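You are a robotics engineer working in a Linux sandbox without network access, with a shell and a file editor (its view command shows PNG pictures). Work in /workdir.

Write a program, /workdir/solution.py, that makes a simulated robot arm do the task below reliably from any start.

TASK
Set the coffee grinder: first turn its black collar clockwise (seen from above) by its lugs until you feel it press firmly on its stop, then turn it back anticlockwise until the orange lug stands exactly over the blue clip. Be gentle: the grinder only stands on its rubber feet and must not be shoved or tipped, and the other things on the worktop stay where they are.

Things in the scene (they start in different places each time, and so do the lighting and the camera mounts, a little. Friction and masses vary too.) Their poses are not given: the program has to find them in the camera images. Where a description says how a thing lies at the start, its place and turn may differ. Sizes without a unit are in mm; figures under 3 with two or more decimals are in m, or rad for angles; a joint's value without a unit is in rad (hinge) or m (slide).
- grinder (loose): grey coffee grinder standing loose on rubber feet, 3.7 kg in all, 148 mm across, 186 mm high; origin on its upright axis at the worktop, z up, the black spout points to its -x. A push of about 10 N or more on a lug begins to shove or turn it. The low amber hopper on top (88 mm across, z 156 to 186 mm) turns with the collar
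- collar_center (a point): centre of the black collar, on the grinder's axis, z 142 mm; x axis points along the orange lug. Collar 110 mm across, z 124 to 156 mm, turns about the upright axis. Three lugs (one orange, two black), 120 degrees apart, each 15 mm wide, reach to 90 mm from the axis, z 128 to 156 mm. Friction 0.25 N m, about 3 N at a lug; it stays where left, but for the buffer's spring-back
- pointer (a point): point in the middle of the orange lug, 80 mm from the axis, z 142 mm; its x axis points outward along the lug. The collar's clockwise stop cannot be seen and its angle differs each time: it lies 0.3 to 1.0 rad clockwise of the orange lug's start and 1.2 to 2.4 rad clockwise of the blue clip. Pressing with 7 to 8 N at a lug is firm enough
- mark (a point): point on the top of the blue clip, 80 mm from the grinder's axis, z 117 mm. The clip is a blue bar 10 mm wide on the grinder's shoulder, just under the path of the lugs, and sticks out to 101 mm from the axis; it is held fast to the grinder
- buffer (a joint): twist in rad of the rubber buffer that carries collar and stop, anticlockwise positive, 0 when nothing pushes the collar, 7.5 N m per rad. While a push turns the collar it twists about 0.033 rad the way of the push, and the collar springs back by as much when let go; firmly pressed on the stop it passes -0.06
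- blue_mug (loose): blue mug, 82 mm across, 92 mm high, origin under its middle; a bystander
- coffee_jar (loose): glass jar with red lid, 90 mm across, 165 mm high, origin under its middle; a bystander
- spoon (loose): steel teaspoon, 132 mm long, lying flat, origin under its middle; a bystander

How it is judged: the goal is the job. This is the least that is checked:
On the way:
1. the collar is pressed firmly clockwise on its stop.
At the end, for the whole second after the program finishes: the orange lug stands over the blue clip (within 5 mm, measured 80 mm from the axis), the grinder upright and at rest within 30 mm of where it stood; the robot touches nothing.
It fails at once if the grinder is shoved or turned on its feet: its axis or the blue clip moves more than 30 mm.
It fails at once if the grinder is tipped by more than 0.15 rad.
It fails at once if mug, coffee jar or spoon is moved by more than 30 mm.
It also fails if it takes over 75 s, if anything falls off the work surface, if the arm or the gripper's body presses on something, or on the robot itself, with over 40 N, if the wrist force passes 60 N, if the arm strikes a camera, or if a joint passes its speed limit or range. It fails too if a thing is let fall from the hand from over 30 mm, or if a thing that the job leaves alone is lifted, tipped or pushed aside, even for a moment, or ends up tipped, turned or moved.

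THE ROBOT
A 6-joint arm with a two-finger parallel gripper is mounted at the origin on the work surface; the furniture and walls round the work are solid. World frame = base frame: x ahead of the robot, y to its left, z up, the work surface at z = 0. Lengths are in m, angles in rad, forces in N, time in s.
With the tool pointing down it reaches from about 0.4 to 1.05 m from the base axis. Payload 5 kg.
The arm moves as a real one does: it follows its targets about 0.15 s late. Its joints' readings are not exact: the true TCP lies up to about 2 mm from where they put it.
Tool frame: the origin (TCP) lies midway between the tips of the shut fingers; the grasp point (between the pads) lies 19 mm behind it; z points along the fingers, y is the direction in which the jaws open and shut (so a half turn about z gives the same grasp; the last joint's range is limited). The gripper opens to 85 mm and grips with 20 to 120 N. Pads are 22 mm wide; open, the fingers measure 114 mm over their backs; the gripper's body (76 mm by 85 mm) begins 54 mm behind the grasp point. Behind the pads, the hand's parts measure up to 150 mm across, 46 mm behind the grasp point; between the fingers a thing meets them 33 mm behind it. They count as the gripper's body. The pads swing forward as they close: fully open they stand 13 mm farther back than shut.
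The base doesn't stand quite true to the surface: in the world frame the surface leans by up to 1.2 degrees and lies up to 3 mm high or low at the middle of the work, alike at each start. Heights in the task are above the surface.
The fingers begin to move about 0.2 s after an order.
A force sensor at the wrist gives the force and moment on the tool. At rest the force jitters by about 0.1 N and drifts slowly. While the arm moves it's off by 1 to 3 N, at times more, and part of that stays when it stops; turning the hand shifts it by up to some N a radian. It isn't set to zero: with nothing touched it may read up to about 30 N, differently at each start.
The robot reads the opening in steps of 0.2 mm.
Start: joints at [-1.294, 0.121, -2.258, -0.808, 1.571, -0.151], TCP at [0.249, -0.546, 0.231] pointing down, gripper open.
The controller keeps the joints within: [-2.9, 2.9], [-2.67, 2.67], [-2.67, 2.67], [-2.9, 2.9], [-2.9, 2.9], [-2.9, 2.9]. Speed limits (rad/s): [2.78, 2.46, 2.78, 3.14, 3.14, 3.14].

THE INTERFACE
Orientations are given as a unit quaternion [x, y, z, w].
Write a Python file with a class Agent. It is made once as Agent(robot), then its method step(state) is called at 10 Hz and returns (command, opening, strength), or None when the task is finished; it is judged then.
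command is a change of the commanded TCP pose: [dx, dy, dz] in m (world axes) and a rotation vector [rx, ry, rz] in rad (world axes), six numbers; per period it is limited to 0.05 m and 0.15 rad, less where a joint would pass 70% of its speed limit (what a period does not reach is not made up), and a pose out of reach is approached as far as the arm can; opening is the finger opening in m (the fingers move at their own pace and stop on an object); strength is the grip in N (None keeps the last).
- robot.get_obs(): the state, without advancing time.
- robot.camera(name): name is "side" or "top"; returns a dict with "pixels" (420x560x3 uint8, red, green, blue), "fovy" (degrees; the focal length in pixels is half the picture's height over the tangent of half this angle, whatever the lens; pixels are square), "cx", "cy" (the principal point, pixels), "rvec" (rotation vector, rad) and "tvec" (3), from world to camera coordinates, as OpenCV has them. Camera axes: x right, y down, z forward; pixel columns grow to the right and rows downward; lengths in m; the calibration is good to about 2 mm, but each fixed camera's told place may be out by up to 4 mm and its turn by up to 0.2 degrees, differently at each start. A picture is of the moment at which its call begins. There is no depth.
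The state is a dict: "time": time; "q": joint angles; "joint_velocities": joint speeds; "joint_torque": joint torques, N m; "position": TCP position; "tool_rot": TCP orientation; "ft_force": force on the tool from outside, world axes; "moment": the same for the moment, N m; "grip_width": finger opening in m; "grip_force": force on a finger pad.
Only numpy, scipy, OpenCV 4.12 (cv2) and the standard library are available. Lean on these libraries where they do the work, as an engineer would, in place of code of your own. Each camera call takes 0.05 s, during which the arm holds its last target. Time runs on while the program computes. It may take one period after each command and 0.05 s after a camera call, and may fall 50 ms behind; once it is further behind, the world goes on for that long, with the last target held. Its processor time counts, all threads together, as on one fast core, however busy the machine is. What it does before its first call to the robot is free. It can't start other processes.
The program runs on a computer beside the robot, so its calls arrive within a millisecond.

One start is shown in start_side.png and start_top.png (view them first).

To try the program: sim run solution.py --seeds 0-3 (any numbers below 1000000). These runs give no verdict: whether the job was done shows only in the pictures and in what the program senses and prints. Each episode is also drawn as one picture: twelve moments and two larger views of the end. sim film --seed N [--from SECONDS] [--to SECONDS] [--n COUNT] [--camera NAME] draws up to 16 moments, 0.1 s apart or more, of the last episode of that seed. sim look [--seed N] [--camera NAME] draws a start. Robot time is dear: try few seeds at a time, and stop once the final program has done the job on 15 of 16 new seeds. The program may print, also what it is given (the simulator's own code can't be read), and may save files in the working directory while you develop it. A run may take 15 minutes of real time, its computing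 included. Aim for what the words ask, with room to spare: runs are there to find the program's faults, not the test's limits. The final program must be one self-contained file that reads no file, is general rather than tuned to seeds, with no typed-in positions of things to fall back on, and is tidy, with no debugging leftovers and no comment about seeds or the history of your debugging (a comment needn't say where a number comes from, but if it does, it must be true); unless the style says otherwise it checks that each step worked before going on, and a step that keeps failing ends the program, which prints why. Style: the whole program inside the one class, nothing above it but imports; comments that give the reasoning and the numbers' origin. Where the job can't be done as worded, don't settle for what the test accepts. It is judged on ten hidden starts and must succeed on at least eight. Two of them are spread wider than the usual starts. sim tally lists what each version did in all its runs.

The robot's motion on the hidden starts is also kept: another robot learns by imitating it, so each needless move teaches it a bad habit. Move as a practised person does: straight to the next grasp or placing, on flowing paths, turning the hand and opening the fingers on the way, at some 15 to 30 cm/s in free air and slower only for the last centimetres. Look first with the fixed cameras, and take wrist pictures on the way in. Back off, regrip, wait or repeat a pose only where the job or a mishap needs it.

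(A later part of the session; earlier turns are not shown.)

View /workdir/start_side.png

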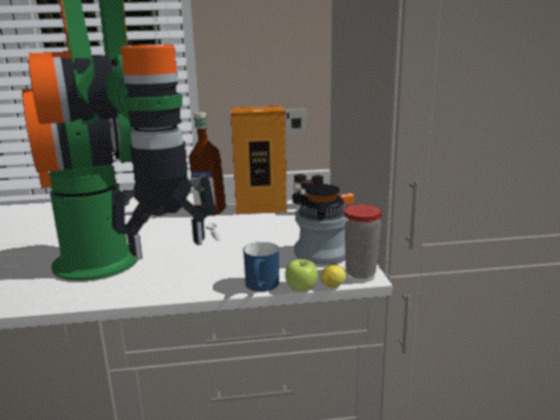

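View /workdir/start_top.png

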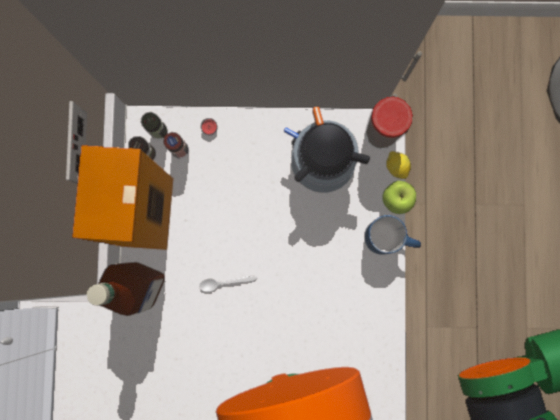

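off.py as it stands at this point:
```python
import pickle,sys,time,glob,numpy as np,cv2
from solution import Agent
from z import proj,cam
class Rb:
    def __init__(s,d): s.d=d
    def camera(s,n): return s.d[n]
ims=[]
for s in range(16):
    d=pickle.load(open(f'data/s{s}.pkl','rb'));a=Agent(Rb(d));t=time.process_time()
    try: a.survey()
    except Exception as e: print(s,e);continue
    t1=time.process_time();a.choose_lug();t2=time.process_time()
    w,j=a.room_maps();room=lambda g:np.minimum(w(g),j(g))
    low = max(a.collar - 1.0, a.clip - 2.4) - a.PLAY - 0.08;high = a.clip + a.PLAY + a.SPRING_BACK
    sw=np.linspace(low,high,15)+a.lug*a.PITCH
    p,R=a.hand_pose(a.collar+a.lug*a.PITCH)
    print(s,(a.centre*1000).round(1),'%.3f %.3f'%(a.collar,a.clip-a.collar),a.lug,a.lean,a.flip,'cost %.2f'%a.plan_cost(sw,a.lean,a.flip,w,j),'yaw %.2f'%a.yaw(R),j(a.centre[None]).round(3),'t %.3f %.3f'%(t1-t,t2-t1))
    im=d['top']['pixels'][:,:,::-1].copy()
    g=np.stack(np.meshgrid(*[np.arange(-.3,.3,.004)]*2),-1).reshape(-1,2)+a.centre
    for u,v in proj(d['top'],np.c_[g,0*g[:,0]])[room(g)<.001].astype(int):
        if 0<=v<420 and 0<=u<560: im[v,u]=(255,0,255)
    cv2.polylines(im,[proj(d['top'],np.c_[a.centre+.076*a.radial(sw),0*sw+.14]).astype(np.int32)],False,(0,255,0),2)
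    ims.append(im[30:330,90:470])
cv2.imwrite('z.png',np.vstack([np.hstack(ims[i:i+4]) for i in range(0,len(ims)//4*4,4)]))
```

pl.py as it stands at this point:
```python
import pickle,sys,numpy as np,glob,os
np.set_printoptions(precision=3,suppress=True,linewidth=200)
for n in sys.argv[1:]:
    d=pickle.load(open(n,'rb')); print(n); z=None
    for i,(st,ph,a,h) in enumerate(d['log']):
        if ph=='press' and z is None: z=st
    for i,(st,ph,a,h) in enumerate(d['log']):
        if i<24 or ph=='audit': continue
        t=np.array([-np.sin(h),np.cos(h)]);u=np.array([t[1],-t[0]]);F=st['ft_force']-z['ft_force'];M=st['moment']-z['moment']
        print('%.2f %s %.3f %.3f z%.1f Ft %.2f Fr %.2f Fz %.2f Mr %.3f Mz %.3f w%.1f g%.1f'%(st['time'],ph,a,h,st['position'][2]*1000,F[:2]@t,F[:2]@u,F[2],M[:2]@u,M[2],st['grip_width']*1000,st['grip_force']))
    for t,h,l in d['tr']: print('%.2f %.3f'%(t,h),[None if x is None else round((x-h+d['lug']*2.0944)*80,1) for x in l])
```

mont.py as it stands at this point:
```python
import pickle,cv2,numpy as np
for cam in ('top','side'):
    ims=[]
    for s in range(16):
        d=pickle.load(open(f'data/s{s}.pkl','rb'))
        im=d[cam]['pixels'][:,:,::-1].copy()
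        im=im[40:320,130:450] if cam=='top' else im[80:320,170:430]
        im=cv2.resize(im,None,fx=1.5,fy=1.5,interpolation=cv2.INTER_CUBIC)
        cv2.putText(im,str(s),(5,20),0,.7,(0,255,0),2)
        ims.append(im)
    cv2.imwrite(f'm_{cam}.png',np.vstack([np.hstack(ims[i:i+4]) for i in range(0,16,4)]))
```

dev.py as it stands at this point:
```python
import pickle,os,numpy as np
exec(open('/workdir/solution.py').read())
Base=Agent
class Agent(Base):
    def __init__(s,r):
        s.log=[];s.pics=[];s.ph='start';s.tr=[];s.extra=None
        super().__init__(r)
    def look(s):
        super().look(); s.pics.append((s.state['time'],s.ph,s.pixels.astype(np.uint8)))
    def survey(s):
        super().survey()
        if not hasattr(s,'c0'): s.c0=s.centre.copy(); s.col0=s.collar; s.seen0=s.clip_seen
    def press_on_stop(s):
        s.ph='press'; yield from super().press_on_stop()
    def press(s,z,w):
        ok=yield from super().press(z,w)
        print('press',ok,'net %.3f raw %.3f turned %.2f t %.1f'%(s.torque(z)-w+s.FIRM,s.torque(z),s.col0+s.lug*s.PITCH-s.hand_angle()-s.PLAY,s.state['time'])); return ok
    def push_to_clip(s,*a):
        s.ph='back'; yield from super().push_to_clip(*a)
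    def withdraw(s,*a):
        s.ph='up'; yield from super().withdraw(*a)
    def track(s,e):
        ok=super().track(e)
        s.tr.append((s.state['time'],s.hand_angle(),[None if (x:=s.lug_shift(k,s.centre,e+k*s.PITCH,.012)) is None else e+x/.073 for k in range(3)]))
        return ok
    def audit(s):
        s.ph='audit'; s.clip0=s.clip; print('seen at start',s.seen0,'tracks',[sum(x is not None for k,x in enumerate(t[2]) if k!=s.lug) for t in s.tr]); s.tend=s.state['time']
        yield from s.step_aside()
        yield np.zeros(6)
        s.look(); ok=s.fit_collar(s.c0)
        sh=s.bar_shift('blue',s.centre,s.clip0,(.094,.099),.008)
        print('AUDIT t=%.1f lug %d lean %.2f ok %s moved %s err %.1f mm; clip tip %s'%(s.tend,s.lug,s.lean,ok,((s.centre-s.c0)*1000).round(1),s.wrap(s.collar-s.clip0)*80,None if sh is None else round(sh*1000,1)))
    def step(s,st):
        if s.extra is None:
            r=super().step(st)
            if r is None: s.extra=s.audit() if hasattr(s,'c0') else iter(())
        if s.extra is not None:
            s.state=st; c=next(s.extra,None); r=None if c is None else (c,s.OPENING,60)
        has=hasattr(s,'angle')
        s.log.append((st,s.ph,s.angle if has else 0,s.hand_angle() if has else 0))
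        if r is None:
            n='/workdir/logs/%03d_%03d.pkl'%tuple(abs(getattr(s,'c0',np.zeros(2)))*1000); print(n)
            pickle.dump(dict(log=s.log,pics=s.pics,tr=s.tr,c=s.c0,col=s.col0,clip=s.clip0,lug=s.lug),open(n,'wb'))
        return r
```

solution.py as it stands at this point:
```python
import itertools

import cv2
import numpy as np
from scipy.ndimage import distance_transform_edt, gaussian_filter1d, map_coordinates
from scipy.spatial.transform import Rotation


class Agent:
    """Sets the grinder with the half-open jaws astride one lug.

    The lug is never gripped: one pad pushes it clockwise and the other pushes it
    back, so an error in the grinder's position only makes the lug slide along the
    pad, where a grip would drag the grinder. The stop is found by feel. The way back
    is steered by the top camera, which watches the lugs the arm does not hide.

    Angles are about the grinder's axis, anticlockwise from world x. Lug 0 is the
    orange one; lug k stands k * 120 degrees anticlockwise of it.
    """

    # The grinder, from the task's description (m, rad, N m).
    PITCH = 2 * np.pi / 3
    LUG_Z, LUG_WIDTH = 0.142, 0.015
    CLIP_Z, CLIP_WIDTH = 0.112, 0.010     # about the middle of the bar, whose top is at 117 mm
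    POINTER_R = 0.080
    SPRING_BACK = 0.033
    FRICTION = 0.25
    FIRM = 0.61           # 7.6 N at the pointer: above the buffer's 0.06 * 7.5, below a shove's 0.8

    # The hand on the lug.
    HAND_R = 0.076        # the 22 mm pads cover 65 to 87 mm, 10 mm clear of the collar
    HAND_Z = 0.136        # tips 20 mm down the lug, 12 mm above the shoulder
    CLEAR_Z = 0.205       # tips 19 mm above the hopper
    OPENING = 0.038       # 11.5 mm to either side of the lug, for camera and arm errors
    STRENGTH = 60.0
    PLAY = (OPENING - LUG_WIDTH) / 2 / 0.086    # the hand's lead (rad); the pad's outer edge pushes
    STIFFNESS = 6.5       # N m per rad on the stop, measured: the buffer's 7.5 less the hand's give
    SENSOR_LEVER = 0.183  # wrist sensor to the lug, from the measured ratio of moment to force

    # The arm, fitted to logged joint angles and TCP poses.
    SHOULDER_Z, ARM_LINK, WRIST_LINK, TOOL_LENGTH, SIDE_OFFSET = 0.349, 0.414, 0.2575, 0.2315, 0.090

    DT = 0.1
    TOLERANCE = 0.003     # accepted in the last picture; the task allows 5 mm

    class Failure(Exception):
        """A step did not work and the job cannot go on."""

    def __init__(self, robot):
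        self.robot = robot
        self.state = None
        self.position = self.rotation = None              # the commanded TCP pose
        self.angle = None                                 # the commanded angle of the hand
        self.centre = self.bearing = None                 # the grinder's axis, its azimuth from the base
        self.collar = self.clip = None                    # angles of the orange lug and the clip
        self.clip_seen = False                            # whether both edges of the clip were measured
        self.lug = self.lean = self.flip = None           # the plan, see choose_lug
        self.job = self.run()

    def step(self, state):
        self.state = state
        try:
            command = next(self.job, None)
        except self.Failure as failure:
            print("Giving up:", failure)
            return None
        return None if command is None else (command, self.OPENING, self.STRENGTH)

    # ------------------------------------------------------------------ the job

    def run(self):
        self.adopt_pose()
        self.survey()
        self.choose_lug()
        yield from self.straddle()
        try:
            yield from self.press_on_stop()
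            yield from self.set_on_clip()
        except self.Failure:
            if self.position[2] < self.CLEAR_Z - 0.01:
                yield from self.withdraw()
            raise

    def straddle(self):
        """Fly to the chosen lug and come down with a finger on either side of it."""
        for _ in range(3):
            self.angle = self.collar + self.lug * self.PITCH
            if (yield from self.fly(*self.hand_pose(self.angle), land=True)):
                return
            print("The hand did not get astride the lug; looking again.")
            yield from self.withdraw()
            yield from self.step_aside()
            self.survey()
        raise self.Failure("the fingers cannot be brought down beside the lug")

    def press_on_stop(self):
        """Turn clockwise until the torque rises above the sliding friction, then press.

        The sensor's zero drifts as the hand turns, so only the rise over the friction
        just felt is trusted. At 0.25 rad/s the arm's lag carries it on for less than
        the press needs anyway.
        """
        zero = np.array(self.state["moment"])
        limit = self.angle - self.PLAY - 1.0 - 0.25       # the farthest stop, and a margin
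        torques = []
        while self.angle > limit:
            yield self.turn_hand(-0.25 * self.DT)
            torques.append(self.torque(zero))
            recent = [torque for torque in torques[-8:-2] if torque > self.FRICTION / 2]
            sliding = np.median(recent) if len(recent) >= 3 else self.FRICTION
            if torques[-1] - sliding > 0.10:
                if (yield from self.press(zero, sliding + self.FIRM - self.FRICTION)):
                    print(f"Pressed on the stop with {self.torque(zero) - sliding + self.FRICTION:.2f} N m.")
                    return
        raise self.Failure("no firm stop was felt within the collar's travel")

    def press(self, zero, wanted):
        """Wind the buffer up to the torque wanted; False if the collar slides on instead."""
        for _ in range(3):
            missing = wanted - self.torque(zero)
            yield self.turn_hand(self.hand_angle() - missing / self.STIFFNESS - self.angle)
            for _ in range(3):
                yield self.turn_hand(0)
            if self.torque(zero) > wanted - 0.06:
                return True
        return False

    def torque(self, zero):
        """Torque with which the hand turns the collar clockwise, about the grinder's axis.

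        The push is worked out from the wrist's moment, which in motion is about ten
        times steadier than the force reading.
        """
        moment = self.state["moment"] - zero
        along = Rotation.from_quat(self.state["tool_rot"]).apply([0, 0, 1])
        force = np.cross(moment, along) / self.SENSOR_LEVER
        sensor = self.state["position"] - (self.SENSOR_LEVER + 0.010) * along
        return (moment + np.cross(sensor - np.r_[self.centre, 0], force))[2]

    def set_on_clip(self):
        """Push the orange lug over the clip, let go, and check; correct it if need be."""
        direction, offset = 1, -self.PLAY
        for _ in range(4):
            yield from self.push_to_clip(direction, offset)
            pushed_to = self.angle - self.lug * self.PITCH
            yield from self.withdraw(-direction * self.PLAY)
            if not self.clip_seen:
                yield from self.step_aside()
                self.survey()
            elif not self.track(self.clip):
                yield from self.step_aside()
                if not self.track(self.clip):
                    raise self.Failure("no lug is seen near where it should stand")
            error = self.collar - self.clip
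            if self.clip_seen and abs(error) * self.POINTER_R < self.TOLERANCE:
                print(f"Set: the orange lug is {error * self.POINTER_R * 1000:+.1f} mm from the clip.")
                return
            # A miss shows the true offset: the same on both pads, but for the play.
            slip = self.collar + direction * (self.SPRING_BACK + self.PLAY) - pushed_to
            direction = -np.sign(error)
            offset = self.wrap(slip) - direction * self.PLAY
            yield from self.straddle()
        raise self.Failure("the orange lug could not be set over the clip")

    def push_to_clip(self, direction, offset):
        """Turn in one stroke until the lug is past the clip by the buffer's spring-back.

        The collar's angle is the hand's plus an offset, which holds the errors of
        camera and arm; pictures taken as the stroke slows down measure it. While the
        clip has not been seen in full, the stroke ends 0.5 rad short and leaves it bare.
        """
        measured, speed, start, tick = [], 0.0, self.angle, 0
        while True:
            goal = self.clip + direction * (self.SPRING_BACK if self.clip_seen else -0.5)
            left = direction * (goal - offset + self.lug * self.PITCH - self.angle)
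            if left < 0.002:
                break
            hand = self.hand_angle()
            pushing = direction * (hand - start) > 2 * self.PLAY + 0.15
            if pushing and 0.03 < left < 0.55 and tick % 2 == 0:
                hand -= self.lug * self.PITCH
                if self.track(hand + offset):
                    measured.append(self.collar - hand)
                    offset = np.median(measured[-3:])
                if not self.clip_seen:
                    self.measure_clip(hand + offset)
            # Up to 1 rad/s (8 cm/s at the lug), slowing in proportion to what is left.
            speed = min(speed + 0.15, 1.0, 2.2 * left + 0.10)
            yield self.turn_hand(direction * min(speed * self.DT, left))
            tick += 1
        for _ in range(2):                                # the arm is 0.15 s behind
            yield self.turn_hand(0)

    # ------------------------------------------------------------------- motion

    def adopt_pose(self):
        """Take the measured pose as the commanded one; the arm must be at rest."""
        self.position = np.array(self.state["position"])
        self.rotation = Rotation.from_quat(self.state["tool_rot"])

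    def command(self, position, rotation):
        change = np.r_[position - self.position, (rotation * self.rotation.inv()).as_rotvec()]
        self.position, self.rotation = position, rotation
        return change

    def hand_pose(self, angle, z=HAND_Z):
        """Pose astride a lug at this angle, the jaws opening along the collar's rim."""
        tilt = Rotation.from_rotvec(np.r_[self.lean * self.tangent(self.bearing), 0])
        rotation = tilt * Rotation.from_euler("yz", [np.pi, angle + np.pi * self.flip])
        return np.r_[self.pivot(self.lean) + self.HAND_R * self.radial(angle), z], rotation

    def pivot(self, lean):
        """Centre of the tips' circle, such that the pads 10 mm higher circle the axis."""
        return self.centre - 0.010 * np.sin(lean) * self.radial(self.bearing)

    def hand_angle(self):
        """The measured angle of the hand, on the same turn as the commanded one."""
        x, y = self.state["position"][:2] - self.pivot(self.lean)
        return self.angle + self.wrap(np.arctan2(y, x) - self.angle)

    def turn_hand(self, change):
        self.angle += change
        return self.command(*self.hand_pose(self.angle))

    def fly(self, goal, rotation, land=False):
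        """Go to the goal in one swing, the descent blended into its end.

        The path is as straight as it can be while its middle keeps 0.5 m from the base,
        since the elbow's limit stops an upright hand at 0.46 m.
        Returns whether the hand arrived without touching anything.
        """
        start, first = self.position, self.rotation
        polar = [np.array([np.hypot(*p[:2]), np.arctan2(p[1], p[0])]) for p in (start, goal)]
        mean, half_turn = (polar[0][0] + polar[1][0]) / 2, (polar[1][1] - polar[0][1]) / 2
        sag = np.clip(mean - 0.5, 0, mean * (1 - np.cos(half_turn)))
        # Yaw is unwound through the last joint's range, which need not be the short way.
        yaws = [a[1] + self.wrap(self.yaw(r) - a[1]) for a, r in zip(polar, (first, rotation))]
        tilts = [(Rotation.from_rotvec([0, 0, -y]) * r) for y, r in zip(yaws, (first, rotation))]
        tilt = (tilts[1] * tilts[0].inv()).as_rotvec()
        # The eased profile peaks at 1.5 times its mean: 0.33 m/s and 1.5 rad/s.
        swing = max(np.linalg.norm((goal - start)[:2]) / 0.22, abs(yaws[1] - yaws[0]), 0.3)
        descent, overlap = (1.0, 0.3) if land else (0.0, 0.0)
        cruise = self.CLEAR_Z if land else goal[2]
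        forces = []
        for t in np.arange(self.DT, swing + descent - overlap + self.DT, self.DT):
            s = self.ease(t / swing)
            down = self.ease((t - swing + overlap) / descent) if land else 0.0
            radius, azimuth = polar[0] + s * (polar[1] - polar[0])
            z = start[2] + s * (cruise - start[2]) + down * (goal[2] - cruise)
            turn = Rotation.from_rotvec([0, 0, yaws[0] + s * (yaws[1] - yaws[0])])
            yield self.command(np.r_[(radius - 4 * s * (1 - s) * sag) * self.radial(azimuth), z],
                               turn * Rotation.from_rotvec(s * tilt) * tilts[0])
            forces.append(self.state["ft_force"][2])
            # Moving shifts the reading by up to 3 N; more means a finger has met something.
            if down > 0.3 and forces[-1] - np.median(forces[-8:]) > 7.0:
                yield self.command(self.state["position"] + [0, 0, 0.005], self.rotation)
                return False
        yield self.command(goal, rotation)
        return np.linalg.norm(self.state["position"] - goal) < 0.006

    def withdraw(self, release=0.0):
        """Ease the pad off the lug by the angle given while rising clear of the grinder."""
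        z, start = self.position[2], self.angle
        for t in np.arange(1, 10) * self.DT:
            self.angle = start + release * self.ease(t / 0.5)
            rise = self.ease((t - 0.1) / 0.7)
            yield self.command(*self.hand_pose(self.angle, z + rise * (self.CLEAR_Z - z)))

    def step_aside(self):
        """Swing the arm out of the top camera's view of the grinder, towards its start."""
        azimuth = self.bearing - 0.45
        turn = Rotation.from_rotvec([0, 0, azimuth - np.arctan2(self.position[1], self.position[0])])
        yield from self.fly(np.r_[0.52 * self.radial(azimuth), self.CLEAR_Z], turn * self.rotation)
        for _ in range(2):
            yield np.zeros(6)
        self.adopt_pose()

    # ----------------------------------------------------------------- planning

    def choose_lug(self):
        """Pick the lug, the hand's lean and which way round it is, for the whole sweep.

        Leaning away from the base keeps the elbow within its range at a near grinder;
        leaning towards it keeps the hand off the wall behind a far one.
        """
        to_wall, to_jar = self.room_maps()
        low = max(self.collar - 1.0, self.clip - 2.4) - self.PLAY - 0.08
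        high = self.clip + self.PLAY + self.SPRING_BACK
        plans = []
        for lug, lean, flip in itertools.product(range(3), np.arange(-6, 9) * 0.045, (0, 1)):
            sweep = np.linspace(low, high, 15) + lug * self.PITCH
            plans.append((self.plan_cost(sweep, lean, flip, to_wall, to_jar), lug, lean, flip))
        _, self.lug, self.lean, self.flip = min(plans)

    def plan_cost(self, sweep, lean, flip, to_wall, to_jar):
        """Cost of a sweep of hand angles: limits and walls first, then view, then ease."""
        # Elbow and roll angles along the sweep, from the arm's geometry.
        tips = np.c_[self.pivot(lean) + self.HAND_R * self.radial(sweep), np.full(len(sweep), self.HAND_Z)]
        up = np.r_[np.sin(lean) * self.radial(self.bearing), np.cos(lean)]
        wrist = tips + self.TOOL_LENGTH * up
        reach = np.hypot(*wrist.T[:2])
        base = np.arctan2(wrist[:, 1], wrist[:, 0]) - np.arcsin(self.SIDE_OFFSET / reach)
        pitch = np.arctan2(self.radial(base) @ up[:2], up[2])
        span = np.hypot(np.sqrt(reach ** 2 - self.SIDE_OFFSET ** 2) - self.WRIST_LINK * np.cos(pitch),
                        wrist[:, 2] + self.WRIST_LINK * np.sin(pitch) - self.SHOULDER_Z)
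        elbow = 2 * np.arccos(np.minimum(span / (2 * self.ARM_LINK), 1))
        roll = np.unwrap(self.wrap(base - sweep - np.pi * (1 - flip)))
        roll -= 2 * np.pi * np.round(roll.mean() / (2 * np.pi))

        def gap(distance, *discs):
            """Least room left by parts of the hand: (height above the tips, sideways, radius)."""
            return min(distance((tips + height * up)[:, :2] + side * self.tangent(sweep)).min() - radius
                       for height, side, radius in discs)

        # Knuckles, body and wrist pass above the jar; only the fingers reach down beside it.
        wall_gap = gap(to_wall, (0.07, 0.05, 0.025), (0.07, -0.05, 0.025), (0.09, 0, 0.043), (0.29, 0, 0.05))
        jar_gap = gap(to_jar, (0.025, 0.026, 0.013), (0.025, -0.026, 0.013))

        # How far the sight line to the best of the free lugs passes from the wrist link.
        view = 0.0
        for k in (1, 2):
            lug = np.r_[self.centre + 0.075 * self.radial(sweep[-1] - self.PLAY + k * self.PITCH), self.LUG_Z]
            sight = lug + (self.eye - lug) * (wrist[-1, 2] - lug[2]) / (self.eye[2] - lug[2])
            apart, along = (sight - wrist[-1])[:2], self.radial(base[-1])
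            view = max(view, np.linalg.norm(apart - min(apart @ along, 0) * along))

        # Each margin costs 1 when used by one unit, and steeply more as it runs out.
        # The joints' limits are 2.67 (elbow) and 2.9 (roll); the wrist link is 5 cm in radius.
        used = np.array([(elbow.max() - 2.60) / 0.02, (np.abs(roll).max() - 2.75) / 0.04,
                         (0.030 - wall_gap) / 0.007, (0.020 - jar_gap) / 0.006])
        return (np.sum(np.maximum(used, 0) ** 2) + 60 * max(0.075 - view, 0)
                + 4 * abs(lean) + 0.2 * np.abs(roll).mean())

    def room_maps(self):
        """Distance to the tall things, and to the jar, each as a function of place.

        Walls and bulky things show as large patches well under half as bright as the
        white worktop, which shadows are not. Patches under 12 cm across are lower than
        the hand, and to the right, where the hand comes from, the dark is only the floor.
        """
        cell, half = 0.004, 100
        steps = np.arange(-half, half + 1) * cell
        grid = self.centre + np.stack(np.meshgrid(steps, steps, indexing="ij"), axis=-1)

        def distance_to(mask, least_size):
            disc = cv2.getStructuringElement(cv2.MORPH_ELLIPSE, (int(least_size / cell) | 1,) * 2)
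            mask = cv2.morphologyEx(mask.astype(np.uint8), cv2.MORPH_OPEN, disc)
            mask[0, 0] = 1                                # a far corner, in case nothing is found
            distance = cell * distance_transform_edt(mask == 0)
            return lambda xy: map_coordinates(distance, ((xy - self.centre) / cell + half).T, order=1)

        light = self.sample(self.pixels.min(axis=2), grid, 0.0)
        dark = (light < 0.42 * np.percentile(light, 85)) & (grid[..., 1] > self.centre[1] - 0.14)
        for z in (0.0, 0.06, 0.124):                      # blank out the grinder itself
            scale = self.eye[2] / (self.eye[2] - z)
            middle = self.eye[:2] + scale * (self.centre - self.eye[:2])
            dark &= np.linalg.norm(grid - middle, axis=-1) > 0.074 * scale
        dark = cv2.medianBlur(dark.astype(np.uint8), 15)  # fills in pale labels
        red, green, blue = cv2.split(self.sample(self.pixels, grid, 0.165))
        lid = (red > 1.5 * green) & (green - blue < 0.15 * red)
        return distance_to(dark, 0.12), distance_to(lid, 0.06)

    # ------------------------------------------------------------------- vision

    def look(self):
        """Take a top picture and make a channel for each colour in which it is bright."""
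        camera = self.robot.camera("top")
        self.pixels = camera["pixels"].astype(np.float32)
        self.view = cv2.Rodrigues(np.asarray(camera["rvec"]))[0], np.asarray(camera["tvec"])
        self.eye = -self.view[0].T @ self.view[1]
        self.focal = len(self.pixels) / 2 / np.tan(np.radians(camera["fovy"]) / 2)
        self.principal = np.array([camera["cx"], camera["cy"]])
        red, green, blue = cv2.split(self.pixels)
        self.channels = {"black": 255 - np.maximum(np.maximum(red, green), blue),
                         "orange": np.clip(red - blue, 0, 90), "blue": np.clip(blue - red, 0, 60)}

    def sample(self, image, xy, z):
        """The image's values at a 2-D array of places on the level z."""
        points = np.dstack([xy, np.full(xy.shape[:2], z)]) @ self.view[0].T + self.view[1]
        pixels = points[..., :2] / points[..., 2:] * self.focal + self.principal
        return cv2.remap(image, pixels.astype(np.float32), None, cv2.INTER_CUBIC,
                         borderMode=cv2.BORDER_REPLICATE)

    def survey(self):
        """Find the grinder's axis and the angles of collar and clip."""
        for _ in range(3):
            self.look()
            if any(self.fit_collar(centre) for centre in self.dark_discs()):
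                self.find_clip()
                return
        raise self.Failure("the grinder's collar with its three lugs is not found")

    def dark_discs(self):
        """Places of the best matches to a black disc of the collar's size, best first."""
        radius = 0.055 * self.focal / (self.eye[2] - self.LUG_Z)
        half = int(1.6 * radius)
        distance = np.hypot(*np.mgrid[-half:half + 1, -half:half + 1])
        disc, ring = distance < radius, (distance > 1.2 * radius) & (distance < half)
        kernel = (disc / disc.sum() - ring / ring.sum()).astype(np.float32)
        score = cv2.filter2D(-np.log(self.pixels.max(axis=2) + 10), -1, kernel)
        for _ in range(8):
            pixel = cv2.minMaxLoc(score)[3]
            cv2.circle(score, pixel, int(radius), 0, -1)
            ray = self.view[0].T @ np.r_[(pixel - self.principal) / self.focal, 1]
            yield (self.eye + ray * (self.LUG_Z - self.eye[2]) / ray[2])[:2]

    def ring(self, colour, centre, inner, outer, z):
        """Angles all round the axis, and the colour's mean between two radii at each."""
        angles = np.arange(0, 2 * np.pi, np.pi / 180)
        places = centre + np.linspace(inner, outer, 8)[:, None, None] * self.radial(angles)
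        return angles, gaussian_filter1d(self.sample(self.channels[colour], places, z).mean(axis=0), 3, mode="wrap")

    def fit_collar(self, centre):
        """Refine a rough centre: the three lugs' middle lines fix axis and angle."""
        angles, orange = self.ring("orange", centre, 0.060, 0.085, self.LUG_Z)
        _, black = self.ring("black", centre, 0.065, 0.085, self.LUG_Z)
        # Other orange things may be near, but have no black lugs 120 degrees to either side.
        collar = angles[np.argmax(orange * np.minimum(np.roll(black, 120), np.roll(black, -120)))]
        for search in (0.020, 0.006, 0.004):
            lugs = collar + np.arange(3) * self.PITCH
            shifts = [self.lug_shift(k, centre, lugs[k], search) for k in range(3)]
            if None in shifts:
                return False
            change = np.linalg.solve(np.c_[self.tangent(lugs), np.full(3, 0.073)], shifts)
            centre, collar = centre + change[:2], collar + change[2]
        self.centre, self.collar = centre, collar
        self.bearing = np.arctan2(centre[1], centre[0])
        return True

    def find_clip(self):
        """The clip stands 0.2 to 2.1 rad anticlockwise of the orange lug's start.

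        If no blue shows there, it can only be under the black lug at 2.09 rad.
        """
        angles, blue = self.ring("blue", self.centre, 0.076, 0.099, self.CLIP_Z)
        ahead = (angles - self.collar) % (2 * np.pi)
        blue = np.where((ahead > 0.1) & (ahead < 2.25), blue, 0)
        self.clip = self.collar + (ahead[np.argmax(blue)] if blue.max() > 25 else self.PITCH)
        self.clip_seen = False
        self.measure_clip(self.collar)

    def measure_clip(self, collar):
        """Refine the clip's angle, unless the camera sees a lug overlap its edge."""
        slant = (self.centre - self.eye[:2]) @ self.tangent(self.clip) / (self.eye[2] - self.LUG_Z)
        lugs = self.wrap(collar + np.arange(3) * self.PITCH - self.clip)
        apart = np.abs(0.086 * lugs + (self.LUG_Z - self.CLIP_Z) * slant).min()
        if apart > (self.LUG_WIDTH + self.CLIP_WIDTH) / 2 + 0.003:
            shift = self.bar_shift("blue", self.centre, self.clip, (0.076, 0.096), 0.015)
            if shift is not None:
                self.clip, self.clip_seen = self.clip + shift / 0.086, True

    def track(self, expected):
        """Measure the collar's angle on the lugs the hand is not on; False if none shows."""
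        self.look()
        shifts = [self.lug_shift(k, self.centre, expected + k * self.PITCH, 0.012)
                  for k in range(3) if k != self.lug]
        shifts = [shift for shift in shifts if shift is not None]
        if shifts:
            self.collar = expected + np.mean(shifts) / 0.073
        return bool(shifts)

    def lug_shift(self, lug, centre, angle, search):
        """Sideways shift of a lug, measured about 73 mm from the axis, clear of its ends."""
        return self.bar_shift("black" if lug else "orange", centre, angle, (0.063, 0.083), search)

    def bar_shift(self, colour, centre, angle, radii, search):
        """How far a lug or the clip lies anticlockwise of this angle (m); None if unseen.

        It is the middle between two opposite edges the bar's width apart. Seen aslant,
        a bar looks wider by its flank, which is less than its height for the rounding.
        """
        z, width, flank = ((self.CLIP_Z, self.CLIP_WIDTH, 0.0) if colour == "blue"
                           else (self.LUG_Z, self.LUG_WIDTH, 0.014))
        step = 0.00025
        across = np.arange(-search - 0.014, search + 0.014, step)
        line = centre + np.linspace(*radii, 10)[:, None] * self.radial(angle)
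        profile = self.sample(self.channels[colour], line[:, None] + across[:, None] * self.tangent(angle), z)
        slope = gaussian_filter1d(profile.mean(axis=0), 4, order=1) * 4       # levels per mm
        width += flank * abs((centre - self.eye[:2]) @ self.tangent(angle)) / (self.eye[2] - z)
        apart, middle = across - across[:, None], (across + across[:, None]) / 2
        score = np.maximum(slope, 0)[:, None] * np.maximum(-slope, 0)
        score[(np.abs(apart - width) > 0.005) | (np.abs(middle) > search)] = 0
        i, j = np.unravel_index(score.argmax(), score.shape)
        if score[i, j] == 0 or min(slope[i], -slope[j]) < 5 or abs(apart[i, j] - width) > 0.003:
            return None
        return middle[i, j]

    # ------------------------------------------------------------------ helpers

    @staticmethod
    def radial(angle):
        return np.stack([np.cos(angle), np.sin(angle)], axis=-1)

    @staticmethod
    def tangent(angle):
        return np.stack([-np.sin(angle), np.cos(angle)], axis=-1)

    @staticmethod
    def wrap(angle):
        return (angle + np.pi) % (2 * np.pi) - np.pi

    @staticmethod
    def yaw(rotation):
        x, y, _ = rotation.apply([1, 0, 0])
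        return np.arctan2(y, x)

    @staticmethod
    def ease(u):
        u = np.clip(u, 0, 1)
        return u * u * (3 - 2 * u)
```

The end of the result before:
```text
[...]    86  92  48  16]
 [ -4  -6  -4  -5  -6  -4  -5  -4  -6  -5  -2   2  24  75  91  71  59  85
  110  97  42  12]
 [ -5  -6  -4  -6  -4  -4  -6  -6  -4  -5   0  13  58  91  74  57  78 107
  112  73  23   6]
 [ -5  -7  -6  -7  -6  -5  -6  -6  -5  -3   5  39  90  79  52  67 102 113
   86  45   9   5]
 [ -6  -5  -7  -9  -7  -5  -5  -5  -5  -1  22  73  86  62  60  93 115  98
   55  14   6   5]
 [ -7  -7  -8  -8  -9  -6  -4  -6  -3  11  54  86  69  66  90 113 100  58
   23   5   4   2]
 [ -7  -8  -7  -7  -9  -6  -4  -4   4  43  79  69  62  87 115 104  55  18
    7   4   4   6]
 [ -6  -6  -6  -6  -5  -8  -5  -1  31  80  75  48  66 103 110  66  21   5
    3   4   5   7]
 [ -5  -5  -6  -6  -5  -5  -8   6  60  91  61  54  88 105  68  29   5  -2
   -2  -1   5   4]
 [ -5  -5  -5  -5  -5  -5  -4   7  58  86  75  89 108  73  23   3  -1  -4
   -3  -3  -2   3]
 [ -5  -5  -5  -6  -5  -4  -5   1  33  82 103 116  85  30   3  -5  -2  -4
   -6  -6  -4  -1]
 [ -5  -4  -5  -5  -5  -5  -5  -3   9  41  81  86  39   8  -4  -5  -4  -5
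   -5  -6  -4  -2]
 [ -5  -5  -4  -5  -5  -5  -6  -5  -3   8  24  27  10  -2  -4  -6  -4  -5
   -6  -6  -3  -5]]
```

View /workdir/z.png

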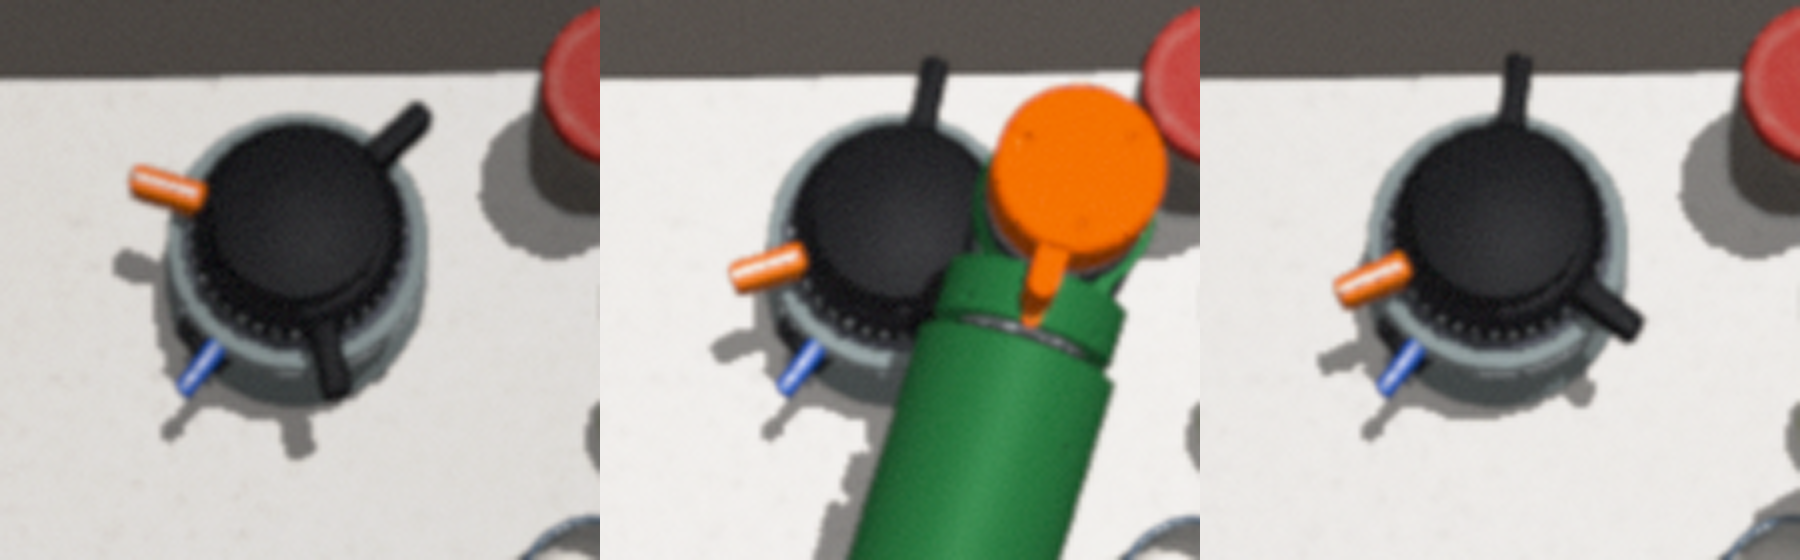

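```bash
cd /workdir; cat > tq2.py <<'E'
import pickle,sys,glob,numpy as np
from scipy.spatial.transform import Rotation as Ro
np.set_printoptions(precision=2,suppress=True,linewidth=250)
for n in sys.argv[1:]:
    d=pickle.load(open(n,'rb')); L=d['log']
    i0=next(i for i,l in enumerate(L) if l[1]=='press'); i1=next(i for i,l in enumerate(L) if l[1]=='back')
    R=[]
    for s,ph,a,h in L[i0:i1+9]:
        M=s['moment']-L[i0][0]['moment']; ax=Ro.from_quat(s['tool_rot']).apply([0,0,1]); F=np.cross(M,ax)/.183
        Ft=F[:2]@[-np.sin(h),np.cos(h)];Fr=F[:2]@[np.cos(h),np.sin(h)]
        R.append([2*s['grip_force'],Ft,Fr,2*s['grip_force']*.086-Fr*.019])
    R=np.array(R);k=i1-i0;sl=R[12:k-8]
    fr=next(r for r in R[k+2:] if r[0]==0)
    print(n,'slide tq',np.percentile(sl[:,3],[0,50,100]),'pad',np.percentile(sl[:,0],[0,100]),'Fr',np.percentile(sl[:,2],[0,100]),'| press',R[k],'| free',fr[1:3])
E
python3 tq2.py old/* logs/*
python3 - <<'E'
import pickle,glob,numpy as np
src=open('solution.py').read().replace("        if score[i, j] == 0 or","        W.append((colour,search,(apart[i,j]-width)*1000,abs((centre - self.eye[:2]) @ self.tangent(angle)) / (self.eye[2] - z),min(slope[i],-slope[j])))\n        if score[i, j] == 0 or")
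W=[];exec(src)
class Rb:
    def __init__(s,d): s.d=d
    def camera(s,n): return s.d[n]
for s in range(16):
    d=pickle.load(open(f'data/s{s}.pkl','rb'));Agent(Rb(d)).survey()
for n in glob.glob('logs/*'):
    d['top']['pixels']=pickle.load(open(n,'rb'))['pics'][0][2];Agent(Rb(d)).survey()
print(sorted((round(float(w[3]),2),round(float(w[2]),1)) for w in W if w[0]=='blue'))
for c in('orange','black'): print(c,np.percentile([w[2] for w in W if w[0]==c and w[1]==.004],[0,50,100]))
E
```

```text
old/448_086.pkl slide tq [0.22 0.23 0.25] pad [2.91 3.16] Fr [-0.08  2.72] | press [6.69 7.68 3.28 0.51] | free [-0.    0.39]
old/469_036.pkl slide tq [0.27 0.3  0.3 ] pad [2.86 3.03] Fr [-2.83 -0.59] | press [ 7.09  6.8  -4.57  0.7 ] | free [-0.1   0.02]
old/480_015.pkl slide tq [0.25 0.26 0.33] pad [2.35 3.17] Fr [-3.1  -1.52] | press [ 7.21  7.41 -3.6   0.69] | free [ 0.07 -0.16]
old/509_038.pkl slide tq [0.27 0.29 0.29] pad [2.63 2.77] Fr [-3.38 -1.91] | press [ 6.77  6.52 -5.    0.68] | free [0.32 0.09]
old/519_004.pkl slide tq [0.3 0.3 0.3] pad [2.73 2.73] Fr [-3.43 -3.33] | press [ 6.63  6.2  -6.13  0.69] | free [-0.04 -0.02]
old/544_123.pkl slide tq [0.25 0.26 0.26] pad [2.44 3.15] Fr [-2.51  0.7 ] | press [ 6.79  7.37 -0.71  0.6 ] | free [ 0.07 -0.43]
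old/566_073.pkl slide tq [0.24 0.24 0.25] pad [2.97 3.02] Fr [0.55 0.99] | press [6.94 7.6  0.36 0.59] | free [-0.08 -0.02]
old/588_033.pkl slide tq [0.23 0.24 0.25] pad [2.97 3.14] Fr [0.17 2.21] | press [7.09 8.01 1.55 0.58] | free [0.01 0.09]
old/597_028.pkl slide tq [0.27 0.28 0.28] pad [2.76 2.9 ] Fr [-2.35 -0.9 ] | press [ 6.09  5.34 -2.89  0.58] | free [-0.52  0.22]
logs/528_095.pkl slide tq [0.24 0.27 0.28] pad [2.63 2.97] Fr [-2.73  0.82] | press [ 3.54  4.02 -2.06  0.34] | free [ 0.55 -0.07]
logs/561_012.pkl slide tq [0.26 0.28 0.29] pad [2.99 4.4 ] Fr [0.07 4.94] | press [8.59 9.03 7.53 0.6 ] | free [-0.03 -0.2 ]
logs/581_019.pkl slide tq [0.24 0.26 0.26] pad [2.37 3.94] Fr [-2.28  4.2 ] | press [8.09 8.14 6.12 0.58] | free [-0.26  0.46]
[(0.04, -0.5), (0.04, -0.2), (0.05, 0.3), (0.07, 2.0), (0.1, 0.0), (0.1, 0.5), (0.11, 0.8), (0.11, 3.3), (0.13, -0.5), (0.13, 0.3), (0.14, 0.3), (0.14, 0.3), (0.15, 0.3), (0.16, 0.3), (0.16, 0.8), (0.16, 1.0), (0.21, 1.3), (0.22, 0.5), (0.24, 1.3)]
orange [-0.9399745   0.20107773  2.01718701]
black [-1.97464273 -0.26467068  2.22154458]
```

```bash
cd /workdir; python3 - <<'E'
s=open('solution.py').read()
def rep(a,b):
    global s
    assert s.count(a)==1,a
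    s=s.replace(a,b)
def between(a,b,new):
    global s
    i=s.index(a);j=s.index(b,i); s=s[:i]+new+s[j:]
between("    def press_on_stop","    def set_on_clip",'''    def press_on_stop(self):
        """Turn clockwise until the torque rises above the sliding friction, then press.

        At 0.25 rad/s the arm's lag carries it on by about what the press needs anyway.
        """
        zero = np.array(self.state["moment"])
        limit = self.angle - self.PLAY - 1.0 - 0.25       # the farthest stop, and a margin
        while self.angle > limit:
            yield self.turn_yielding(-0.25 * self.DT, zero)
            if self.feel(zero)[0] > self.FRICTION + 0.11 and (yield from self.press(zero)):
                return
        raise self.Failure("no firm stop was felt within the collar's travel")

    def press(self, zero):
        """Wind the buffer up to a firm torque; False if the collar slides on instead."""
        for _ in range(3):
            goal = self.hand_angle() - (self.FIRM - self.feel(zero)[0]) / self.STIFFNESS
            for _ in range(4):
                yield self.turn_yielding(goal - self.angle, zero)
            torque = self.feel(zero)[0]
            if torque > self.FIRM - 0.06:
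                print(f"Pressed on the stop with {torque:.2f} N m.")
                return True
            if torque < self.FRICTION + 0.08:
                break
        return False

    def feel(self, zero):
        """The clockwise torque put on the collar, and the outward drag on the hand.

        The push is read at the pad, which does not drift; that reading is half the push
        while only one pad touches. The drag comes from the wrist's bending moment, which
        is far steadier in motion than its force and drifts by under 1 N as the hand
        turns. It also stands in for the pad if the finger touches with another part.
        """
        along = Rotation.from_quat(self.state["tool_rot"]).apply([0, 0, 1])
        force = np.cross(self.state["moment"] - zero, along)[:2] / self.SENSOR_LEVER
        angle = self.hand_angle()
        push = max(2 * self.state["grip_force"], force @ self.tangent(angle) - 1.5)
        drag = force @ self.radial(angle)
        return push * self.CONTACT_R - drag * self.OPENING / 2, drag

    def turn_yielding(self, change, zero):
        """Turn the hand, giving way radially so that the pad's friction does not build up.

        On a circle a few mm off centre the drag grows as large as the push itself.
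        0.05 mm per N and period relieves it, gently enough for the arm's lag.
        """
        self.give = np.clip(self.give + 0.00005 * self.feel(zero)[1], -0.005, 0.005)
        return self.turn_hand(change)

''')
rep("    PLAY = (OPENING - LUG_WIDTH) / 2 / 0.086    # the hand's lead (rad); the pad's outer edge pushes\n",
"    CONTACT_R = 0.086     # the hand leads the lug, so the pad pushes with its outer edge\n    PLAY = (OPENING - LUG_WIDTH) / 2 / CONTACT_R          # that lead, rad\n")
rep("self.pivot(self.lean) + self.HAND_R * self.radial(angle), z]","self.pivot(self.lean) + (self.HAND_R + self.give) * self.radial(angle), z]")
rep("        self.centre = self.bearing = None ","        self.give = 0.0                                   # how far it has yielded outward\n        self.centre = self.bearing = None ")
rep("            yield self.turn_hand(direction * min","            self.give *= 0.8                              # back on to the true circle\n            yield self.turn_hand(direction * min")
between("    def find_clip","    def track",'''    def find_clip(self):
        """The clip stands 0.2 to 2.1 rad anticlockwise of the orange lug's start.

        If no blue shows there, it can only be under the black lug at 2.09 rad.
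        """
        angles, blue = self.ring("blue", self.centre, 0.076, 0.099, self.CLIP_Z)
        ahead = (angles - self.collar) % (2 * np.pi)
        blue = np.where((ahead > 0.1) & (ahead < 2.25), blue, 0)
        self.clip = self.collar + (ahead[np.argmax(blue)] if blue.max() > 25 else self.PITCH)
        self.clip_seen = False
        self.measure_clip(self.collar, self.LOOSE)

    def measure_clip(self, collar, slack):
        """Refine the clip's angle, unless the camera sees a lug overlap its edge."""
        slant = (self.centre - self.eye[:2]) @ self.tangent(self.clip) / (self.eye[2] - self.LUG_Z)
        lugs = self.wrap(collar + np.arange(3) * self.PITCH - self.clip)
        apart = np.abs(0.086 * lugs + (self.LUG_Z - self.CLIP_Z) * slant).min()
        if apart > (self.LUG_WIDTH + self.CLIP_WIDTH) / 2 + 0.003:
            shift = self.bar_shift("blue", self.centre, self.clip, (0.076, 0.096), 0.015, slack)
            if shift is not None:
                self.clip, self.clip_seen = self.clip + shift / 0.086, True

''')
rep("self.measure_clip(hand + offset)","self.measure_clip(hand + offset, self.STRICT)")
rep("lugs[k], search) for","lugs[k], search, self.LOOSE) for")
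rep("self.PITCH, 0.012)","self.PITCH, 0.012, self.STRICT)")
rep("def lug_shift(self, lug, centre, angle, search):","def lug_shift(self, lug, centre, angle, search, slack):")
rep("(0.063, 0.083), search)","(0.063, 0.083), search, slack)")
rep("radii, search):","radii, search, slack):")
rep("abs(apart[i, j] - width) > 0.003:","abs(apart[i, j] - width) > slack:")
rep("(self.CLIP_Z, self.CLIP_WIDTH, 0.0)","(self.CLIP_Z, self.CLIP_WIDTH, 0.008)")
rep("    DT = 0.1\n","""    # How far a bar's width in the picture may be off: with the arm in view, a wrong
    # width means the bar is partly hidden; without, only that the light is uneven.
    STRICT, LOOSE = 0.003, 0.005

    DT = 0.1
""")
open('solution.py','w').write(s)
d=open('dev.py').read()
i=d.index("    def press(s");j=d.index("    def push_to_clip")
d=d[:i]+'''    def press(s,z):
        ok=yield from super().press(z)
        print('press',ok,np.round(s.feel(z),2),'give %.1f'%(s.give*1000)); return ok
'''+d[j:]
d=d.replace("s.PITCH,.012)","s.PITCH,.012,.003)").replace("(.094,.099),.008)","(.094,.099),.008,.003)")
open('dev.py','w').write(d)
E
python3 off.py | cut -c1-50; mv logs/* old; sim run dev.py --seeds 100-101; sim run dev.py --seeds 104; python3 tq2.py logs/*; python3 pl.py logs/561* | sed -n 14,72p
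```

```text
0 [544.9 123.9] 4.913 1.129 1 0.0 1 cost 0.15 yaw 
1 [464.5 119.8] 4.478 0.985 1 0.0 1 cost 0.11 yaw 
2 [448.5 -86.1] 5.546 1.440 0 0.135 1 cost 0.67 ya
3 [469.1 -36.5] 4.208 1.363 1 0.045 1 cost 0.45 ya
4 [588.4  33.8] 4.650 0.789 2 -0.045 0 cost 0.45 y
5 [564.2  -6. ] 0.178 1.415 1 0.0 0 cost 0.18 yaw 
6 [480.2  15.2] 3.893 0.818 1 0.0 1 cost 0.11 yaw 
7 [566.8  73.8] 3.808 1.840 2 0.0 0 cost 0.21 yaw 
8 [509.2  38.3] 5.677 0.892 0 0.0 1 cost 0.13 yaw 
9 [511.8 115.1] 3.396 0.995 1 0.045 1 cost 0.35 ya
10 [548.8 111.4] 2.021 0.802 2 0.0 1 cost 0.11 yaw
11 [519.9  -4.1] 1.417 1.925 2 0.0 1 cost 0.13 yaw
12 [516.3  20.5] 3.353 0.965 1 0.0 1 cost 0.30 yaw
13 [598.  -28.4] 2.851 1.599 0 0.0 0 cost 0.17 yaw
14 [596.    1.1] 3.724 0.909 0 0.0 0 cost 0.17 yaw
15 [512.  144.3] 0.276 0.731 0 0.0 1 cost 0.10 yaw
seed 100: ran (15.3 s)
  peaks (forces smoothed over 0.04 s; joint_speed as a share of its limit): {'wrist_N': 10.48, 'joint_speed': 0.37}
  printed:
    Pressed on the stop with 0.58 N m.
    press True [0.58 2.56] give 3.9
    Set: the orange lug is -0.3 mm from the clip.
    seen at start True tracks [2, 2, 2, 2, 2, 2]
    AUDIT t=12.7 lug 2 lean 0.00 ok True moved [-0.1 -1.2] err -0.2 mm; clip tip None
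    /workdir/logs/561_012.pkl
seed 101: ran (17.25 s)
  peaks (forces smoothed over 0.04 s; joint_speed as a share of its limit): {'wrist_N': 7.41, 'joint_speed': 0.29}
  printed:
    Pressed on the stop with 0.63 N m.
    press True [ 0.63 -0.55] give -0.6
    Set: the orange lug is +0.1 mm from the clip.
    seen at start True tracks [2, 2, 2, 2, 2]
    AUDIT t=13.9 lug 1 lean 0.00 ok True moved [-0.4  0.6] err 0.3 mm; clip tip None
    /workdir/logs/528_095.pkl
seed 100 drawn, picture: /workdir/pics/film_40_100.png
seed 101 drawn, picture: /workdir/pics/film_40_101.png
2 run
seed 104: ran (15.55 s)
  peaks (forces smoothed over 0.04 s; joint_speed as a share of its limit): {'wrist_N': 9.35, 'joint_speed': 0.37}
  printed:
    Pressed on the stop with 0.56 N m.
    press True [0.56 1.06] give 1.3
    Set: the orange lug is +0.1 mm from the clip.
    seen at start True tracks [2, 2, 2, 2, 2]
    AUDIT t=12.8 lug 1 lean 0.00 ok True moved [-0.2  0.1] err 0.0 mm; clip tip -0.2
    /workdir/logs/581_019.pkl
seed 104 drawn, picture: /workdir/pics/film_41_104.png
1 run
logs/528_095.pkl slide tq [0.25 0.25 0.26] pad [2.81 2.98] Fr [-1.2   0.34] | press [ 7.18  8.07 -0.55  0.63] | free [ 0.55 -0.04]
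logs/561_012.pkl slide tq [0.25 0.27 0.29] pad [2.76 4.55] Fr [-0.89  5.32] | press [7.28 7.26 2.56 0.58] | free [-0.03 -0.22]
logs/581_019.pkl slide tq [0.24 0.25 0.25] pad [2.46 3.62] Fr [-1.84  3.25] | press [6.79 6.51 1.06 0.56] | free [-0.26  0.47]
3.65 press 9.973 10.044 z137.4 Ft 0.49 Fr 0.15 Fz 1.38 Mr 0.011 Mz 0.002 w38.0 g0.0
3.75 press 9.948 10.020 z138.0 Ft -0.57 Fr -0.24 Fz 0.45 Mr 0.008 Mz 0.011 w38.0 g0.0
3.85 press 9.923 9.991 z137.5 Ft 0.01 Fr -0.13 Fz 0.54 Mr 0.001 Mz 0.006 w38.0 g0.0
3.95 press 9.898 9.963 z136.9 Ft -0.24 Fr -0.25 Fz 0.39 Mr 0.008 Mz 0.010 w38.0 g0.0
4.05 press 9.873 9.937 z136.5 Ft 0.14 Fr -0.92 Fz 0.40 Mr 0.005 Mz 0.008 w38.0 g0.0
4.15 press 9.848 9.913 z136.4 Ft -0.16 Fr -0.27 Fz 0.95 Mr 0.006 Mz 0.013 w38.0 g0.0
4.25 press 9.823 9.888 z136.5 Ft 0.19 Fr -0.18 Fz 0.79 Mr 0.010 Mz 0.009 w38.0 g0.0
4.35 press 9.798 9.864 z136.6 Ft 0.70 Fr -0.99 Fz 0.96 Mr 0.198 Mz 0.030 w38.0 g0.5
4.45 press 9.773 9.840 z136.6 Ft 2.52 Fr -0.84 Fz -0.57 Mr 0.508 Mz 0.042 w38.0 g1.3
4.55 press 9.748 9.815 z136.6 Ft 3.21 Fr -0.11 Fz -0.82 Mr 0.561 Mz 0.044 w38.0 g1.5
4.65 press 9.723 9.789 z136.5 Ft 3.51 Fr 0.45 Fz -0.70 Mr 0.593 Mz 0.031 w38.0 g1.5
4.75 press 9.698 9.764 z136.5 Ft 3.47 Fr 0.69 Fz -0.07 Mr 0.625 Mz 0.028 w38.0 g1.6
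4.85 press 9.673 9.738 z136.5 Ft 3.06 Fr 1.14 Fz 1.46 Mr 0.645 Mz 0.025 w38.0 g1.7
4.95 press 9.648 9.713 z136.4 Ft 2.74 Fr 1.87 Fz 0.35 Mr 0.656 Mz 0.018 w38.0 g1.7
5.05 press 9.623 9.688 z136.4 Ft 3.44 Fr 2.41 Fz -0.52 Mr 0.657 Mz 0.014 w38.0 g1.7
5.15 press 9.598 9.662 z136.4 Ft 3.49 Fr 1.61 Fz -0.11 Mr 0.656 Mz 0.015 w38.0 g1.7
5.25 press 9.573 9.637 z136.4 Ft 4.17 Fr 2.50 Fz -0.93 Mr 0.644 Mz 0.015 w38.0 g1.7
5.35 press 9.548 9.612 z136.4 Ft 3.32 Fr 2.64 Fz -0.71 Mr 0.630 Mz 0.025 w38.0 g1.7
5.45 press 9.523 9.588 z136.4 Ft 3.65 Fr 1.17 Fz -1.34 Mr 0.623 Mz 0.025 w38.0 g1.7
5.55 press 9.498 9.563 z136.4 Ft 3.61 Fr 1.93 Fz -1.92 Mr 0.611 Mz 0.025 w38.0 g1.7
5.65 press 9.473 9.538 z136.4 Ft 3.39 Fr 1.90 Fz -2.07 Mr 0.619 Mz 0.022 w38.0 g1.7
5.75 press 9.448 9.513 z136.4 Ft 4.09 Fr 1.26 Fz -2.35 Mr 0.611 Mz 0.027 w38.0 g1.7
5.85 press 9.423 9.488 z136.4 Ft 3.85 Fr 1.58 Fz -2.66 Mr 0.615 Mz 0.023 w38.0 g1.7
5.95 press 9.398 9.463 z136.4 Ft 3.80 Fr 2.09 Fz -2.35 Mr 0.631 Mz 0.021 w38.0 g1.8
6.05 press 9.373 9.438 z136.4 Ft 4.21 Fr 2.31 Fz -1.77 Mr 0.641 Mz 0.018 w38.0 g1.8
6.15 press 9.348 9.413 z136.4 Ft 4.51 Fr 2.72 Fz -2.24 Mr 0.645 Mz 0.019 w38.0 g1.8
6.25 press 9.323 9.388 z136.4 Ft 4.11 Fr 1.79 Fz -2.59 Mr 0.638 Mz 0.020 w38.0 g1.8
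6.35 press 9.298 9.363 z136.4 Ft 3.96 Fr 1.09 Fz -2.58 Mr 0.609 Mz 0.032 w38.0 g1.7
6.45 press 9.273 9.337 z136.4 Ft 3.61 Fr 0.52 Fz -3.62 Mr 0.561 Mz 0.043 w38.0 g1.6
6.55 press 9.248 9.312 z136.4 Ft 3.86 Fr 0.12 Fz -2.74 Mr 0.511 Mz 0.058 w38.0 g1.5
6.65 press 9.223 9.287 z136.5 Ft 3.18 Fr -0.75 Fz -2.41 Mr 0.485 Mz 0.063 w38.0 g1.4
6.75 press 9.198 9.263 z136.8 Ft 3.79 Fr 1.97 Fz -3.62 Mr 0.608 Mz 0.024 w38.0 g1.7
6.85 press 9.173 9.239 z136.6 Ft 4.36 Fr 4.52 Fz -0.50 Mr 0.804 Mz -0.025 w38.0 g2.2
6.95 press 9.148 9.214 z136.5 Ft 4.92 Fr 5.58 Fz 0.70 Mr 0.856 Mz -0.034 w38.0 g2.3
7.05 press 9.123 9.189 z136.5 Ft 5.31 Fr 4.44 Fz -0.14 Mr 0.828 Mz -0.033 w38.0 g2.2
7.15 press 9.098 9.164 z136.5 Ft 4.84 Fr 3.41 Fz -0.59 Mr 0.748 Mz -0.008 w38.0 g2.0
7.25 press 9.073 9.139 z136.5 Ft 5.08 Fr 2.43 Fz -2.02 Mr 0.675 Mz 0.013 w38.0 g1.9
7.35 press 9.048 9.114 z136.5 Ft 4.34 Fr 2.82 Fz -3.07 Mr 0.656 Mz 0.018 w38.0 g1.8
7.45 press 9.023 9.088 z136.5 Ft 4.04 Fr 3.09 Fz -2.37 Mr 0.695 Mz 0.007 w38.0 g1.9
7.55 press 8.998 9.063 z136.4 Ft 3.81 Fr 3.42 Fz -1.33 Mr 0.735 Mz -0.004 w38.0 g2.0
7.65 press 8.973 9.038 z136.4 Ft 5.28 Fr 3.83 Fz -1.89 Mr 0.741 Mz 0.000 w38.0 g2.0
7.75 press 8.948 9.013 z136.4 Ft 5.35 Fr 2.67 Fz -2.20 Mr 0.708 Mz 0.001 w38.0 g2.0
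7.85 press 8.923 8.988 z136.4 Ft 4.55 Fr 2.82 Fz -2.48 Mr 0.688 Mz 0.006 w38.0 g1.9
7.95 press 8.898 8.963 z136.4 Ft 4.25 Fr 2.38 Fz -2.02 Mr 0.668 Mz 0.007 w38.0 g1.9
8.05 press 8.907 8.938 z136.4 Ft 5.36 Fr 2.57 Fz -2.81 Mr 0.940 Mz 0.017 w38.0 g2.7
8.15 press 8.907 8.916 z136.4 Ft 7.75 Fr 2.93 Fz -2.64 Mr 1.240 Mz 0.027 w38.0 g3.5
8.25 press 8.907 8.910 z136.3 Ft 8.15 Fr 3.10 Fz -1.93 Mr 1.340 Mz 0.025 w38.0 g3.7
8.35 press 8.907 8.909 z136.3 Ft 8.01 Fr 2.61 Fz -2.23 Mr 1.328 Mz 0.027 w38.0 g3.6
8.45 back 8.922 8.909 z136.3 Ft 7.94 Fr 2.70 Fz -2.24 Mr 1.328 Mz 0.027 w38.0 g3.6
8.55 back 8.952 8.909 z136.3 Ft 7.96 Fr 2.86 Fz -2.00 Mr 1.330 Mz 0.025 w38.0 g3.6
8.65 back 8.997 8.913 z136.3 Ft 7.72 Fr 6.09 Fz -0.20 Mr 1.420 Mz -0.024 w38.0 g3.8
8.75 back 9.057 8.931 z136.3 Ft 6.67 Fr 5.56 Fz -0.21 Mr 1.182 Mz -0.051 w38.0 g3.1
8.85 back 9.132 8.967 z136.2 Ft 3.70 Fr 1.92 Fz -1.82 Mr 0.380 Mz 0.006 w38.0 g1.1
8.95 back 9.222 9.018 z136.7 Ft 0.14 Fr 0.17 Fz 1.47 Mr -0.005 Mz 0.030 w38.0 g0.0
9.05 back 9.322 9.087 z136.8 Ft 0.80 Fr 0.51 Fz 1.07 Mr -0.004 Mz 0.032 w38.0 g0.0
9.15 back 9.422 9.171 z136.9 Ft 0.99 Fr 1.99 Fz -0.07 Mr 0.002 Mz 0.032 w38.0 g0.0
9.25 back 9.522 9.268 z136.9 Ft -1.54 Fr 0.46 Fz 0.64 Mr -0.200 Mz 0.012 w38.0 g0.6
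9.35 back 9.622 9.367 z137.0 Ft -2.30 Fr -3.65 Fz -2.52 Mr -0.452 Mz -0.051 w38.0 g1.4
9.45 back 9.722 9.470 z137.1 Ft -2.34 Fr -3.23 Fz 2.31 Mr -0.456 Mz -0.057 w38.0 g1.4
```

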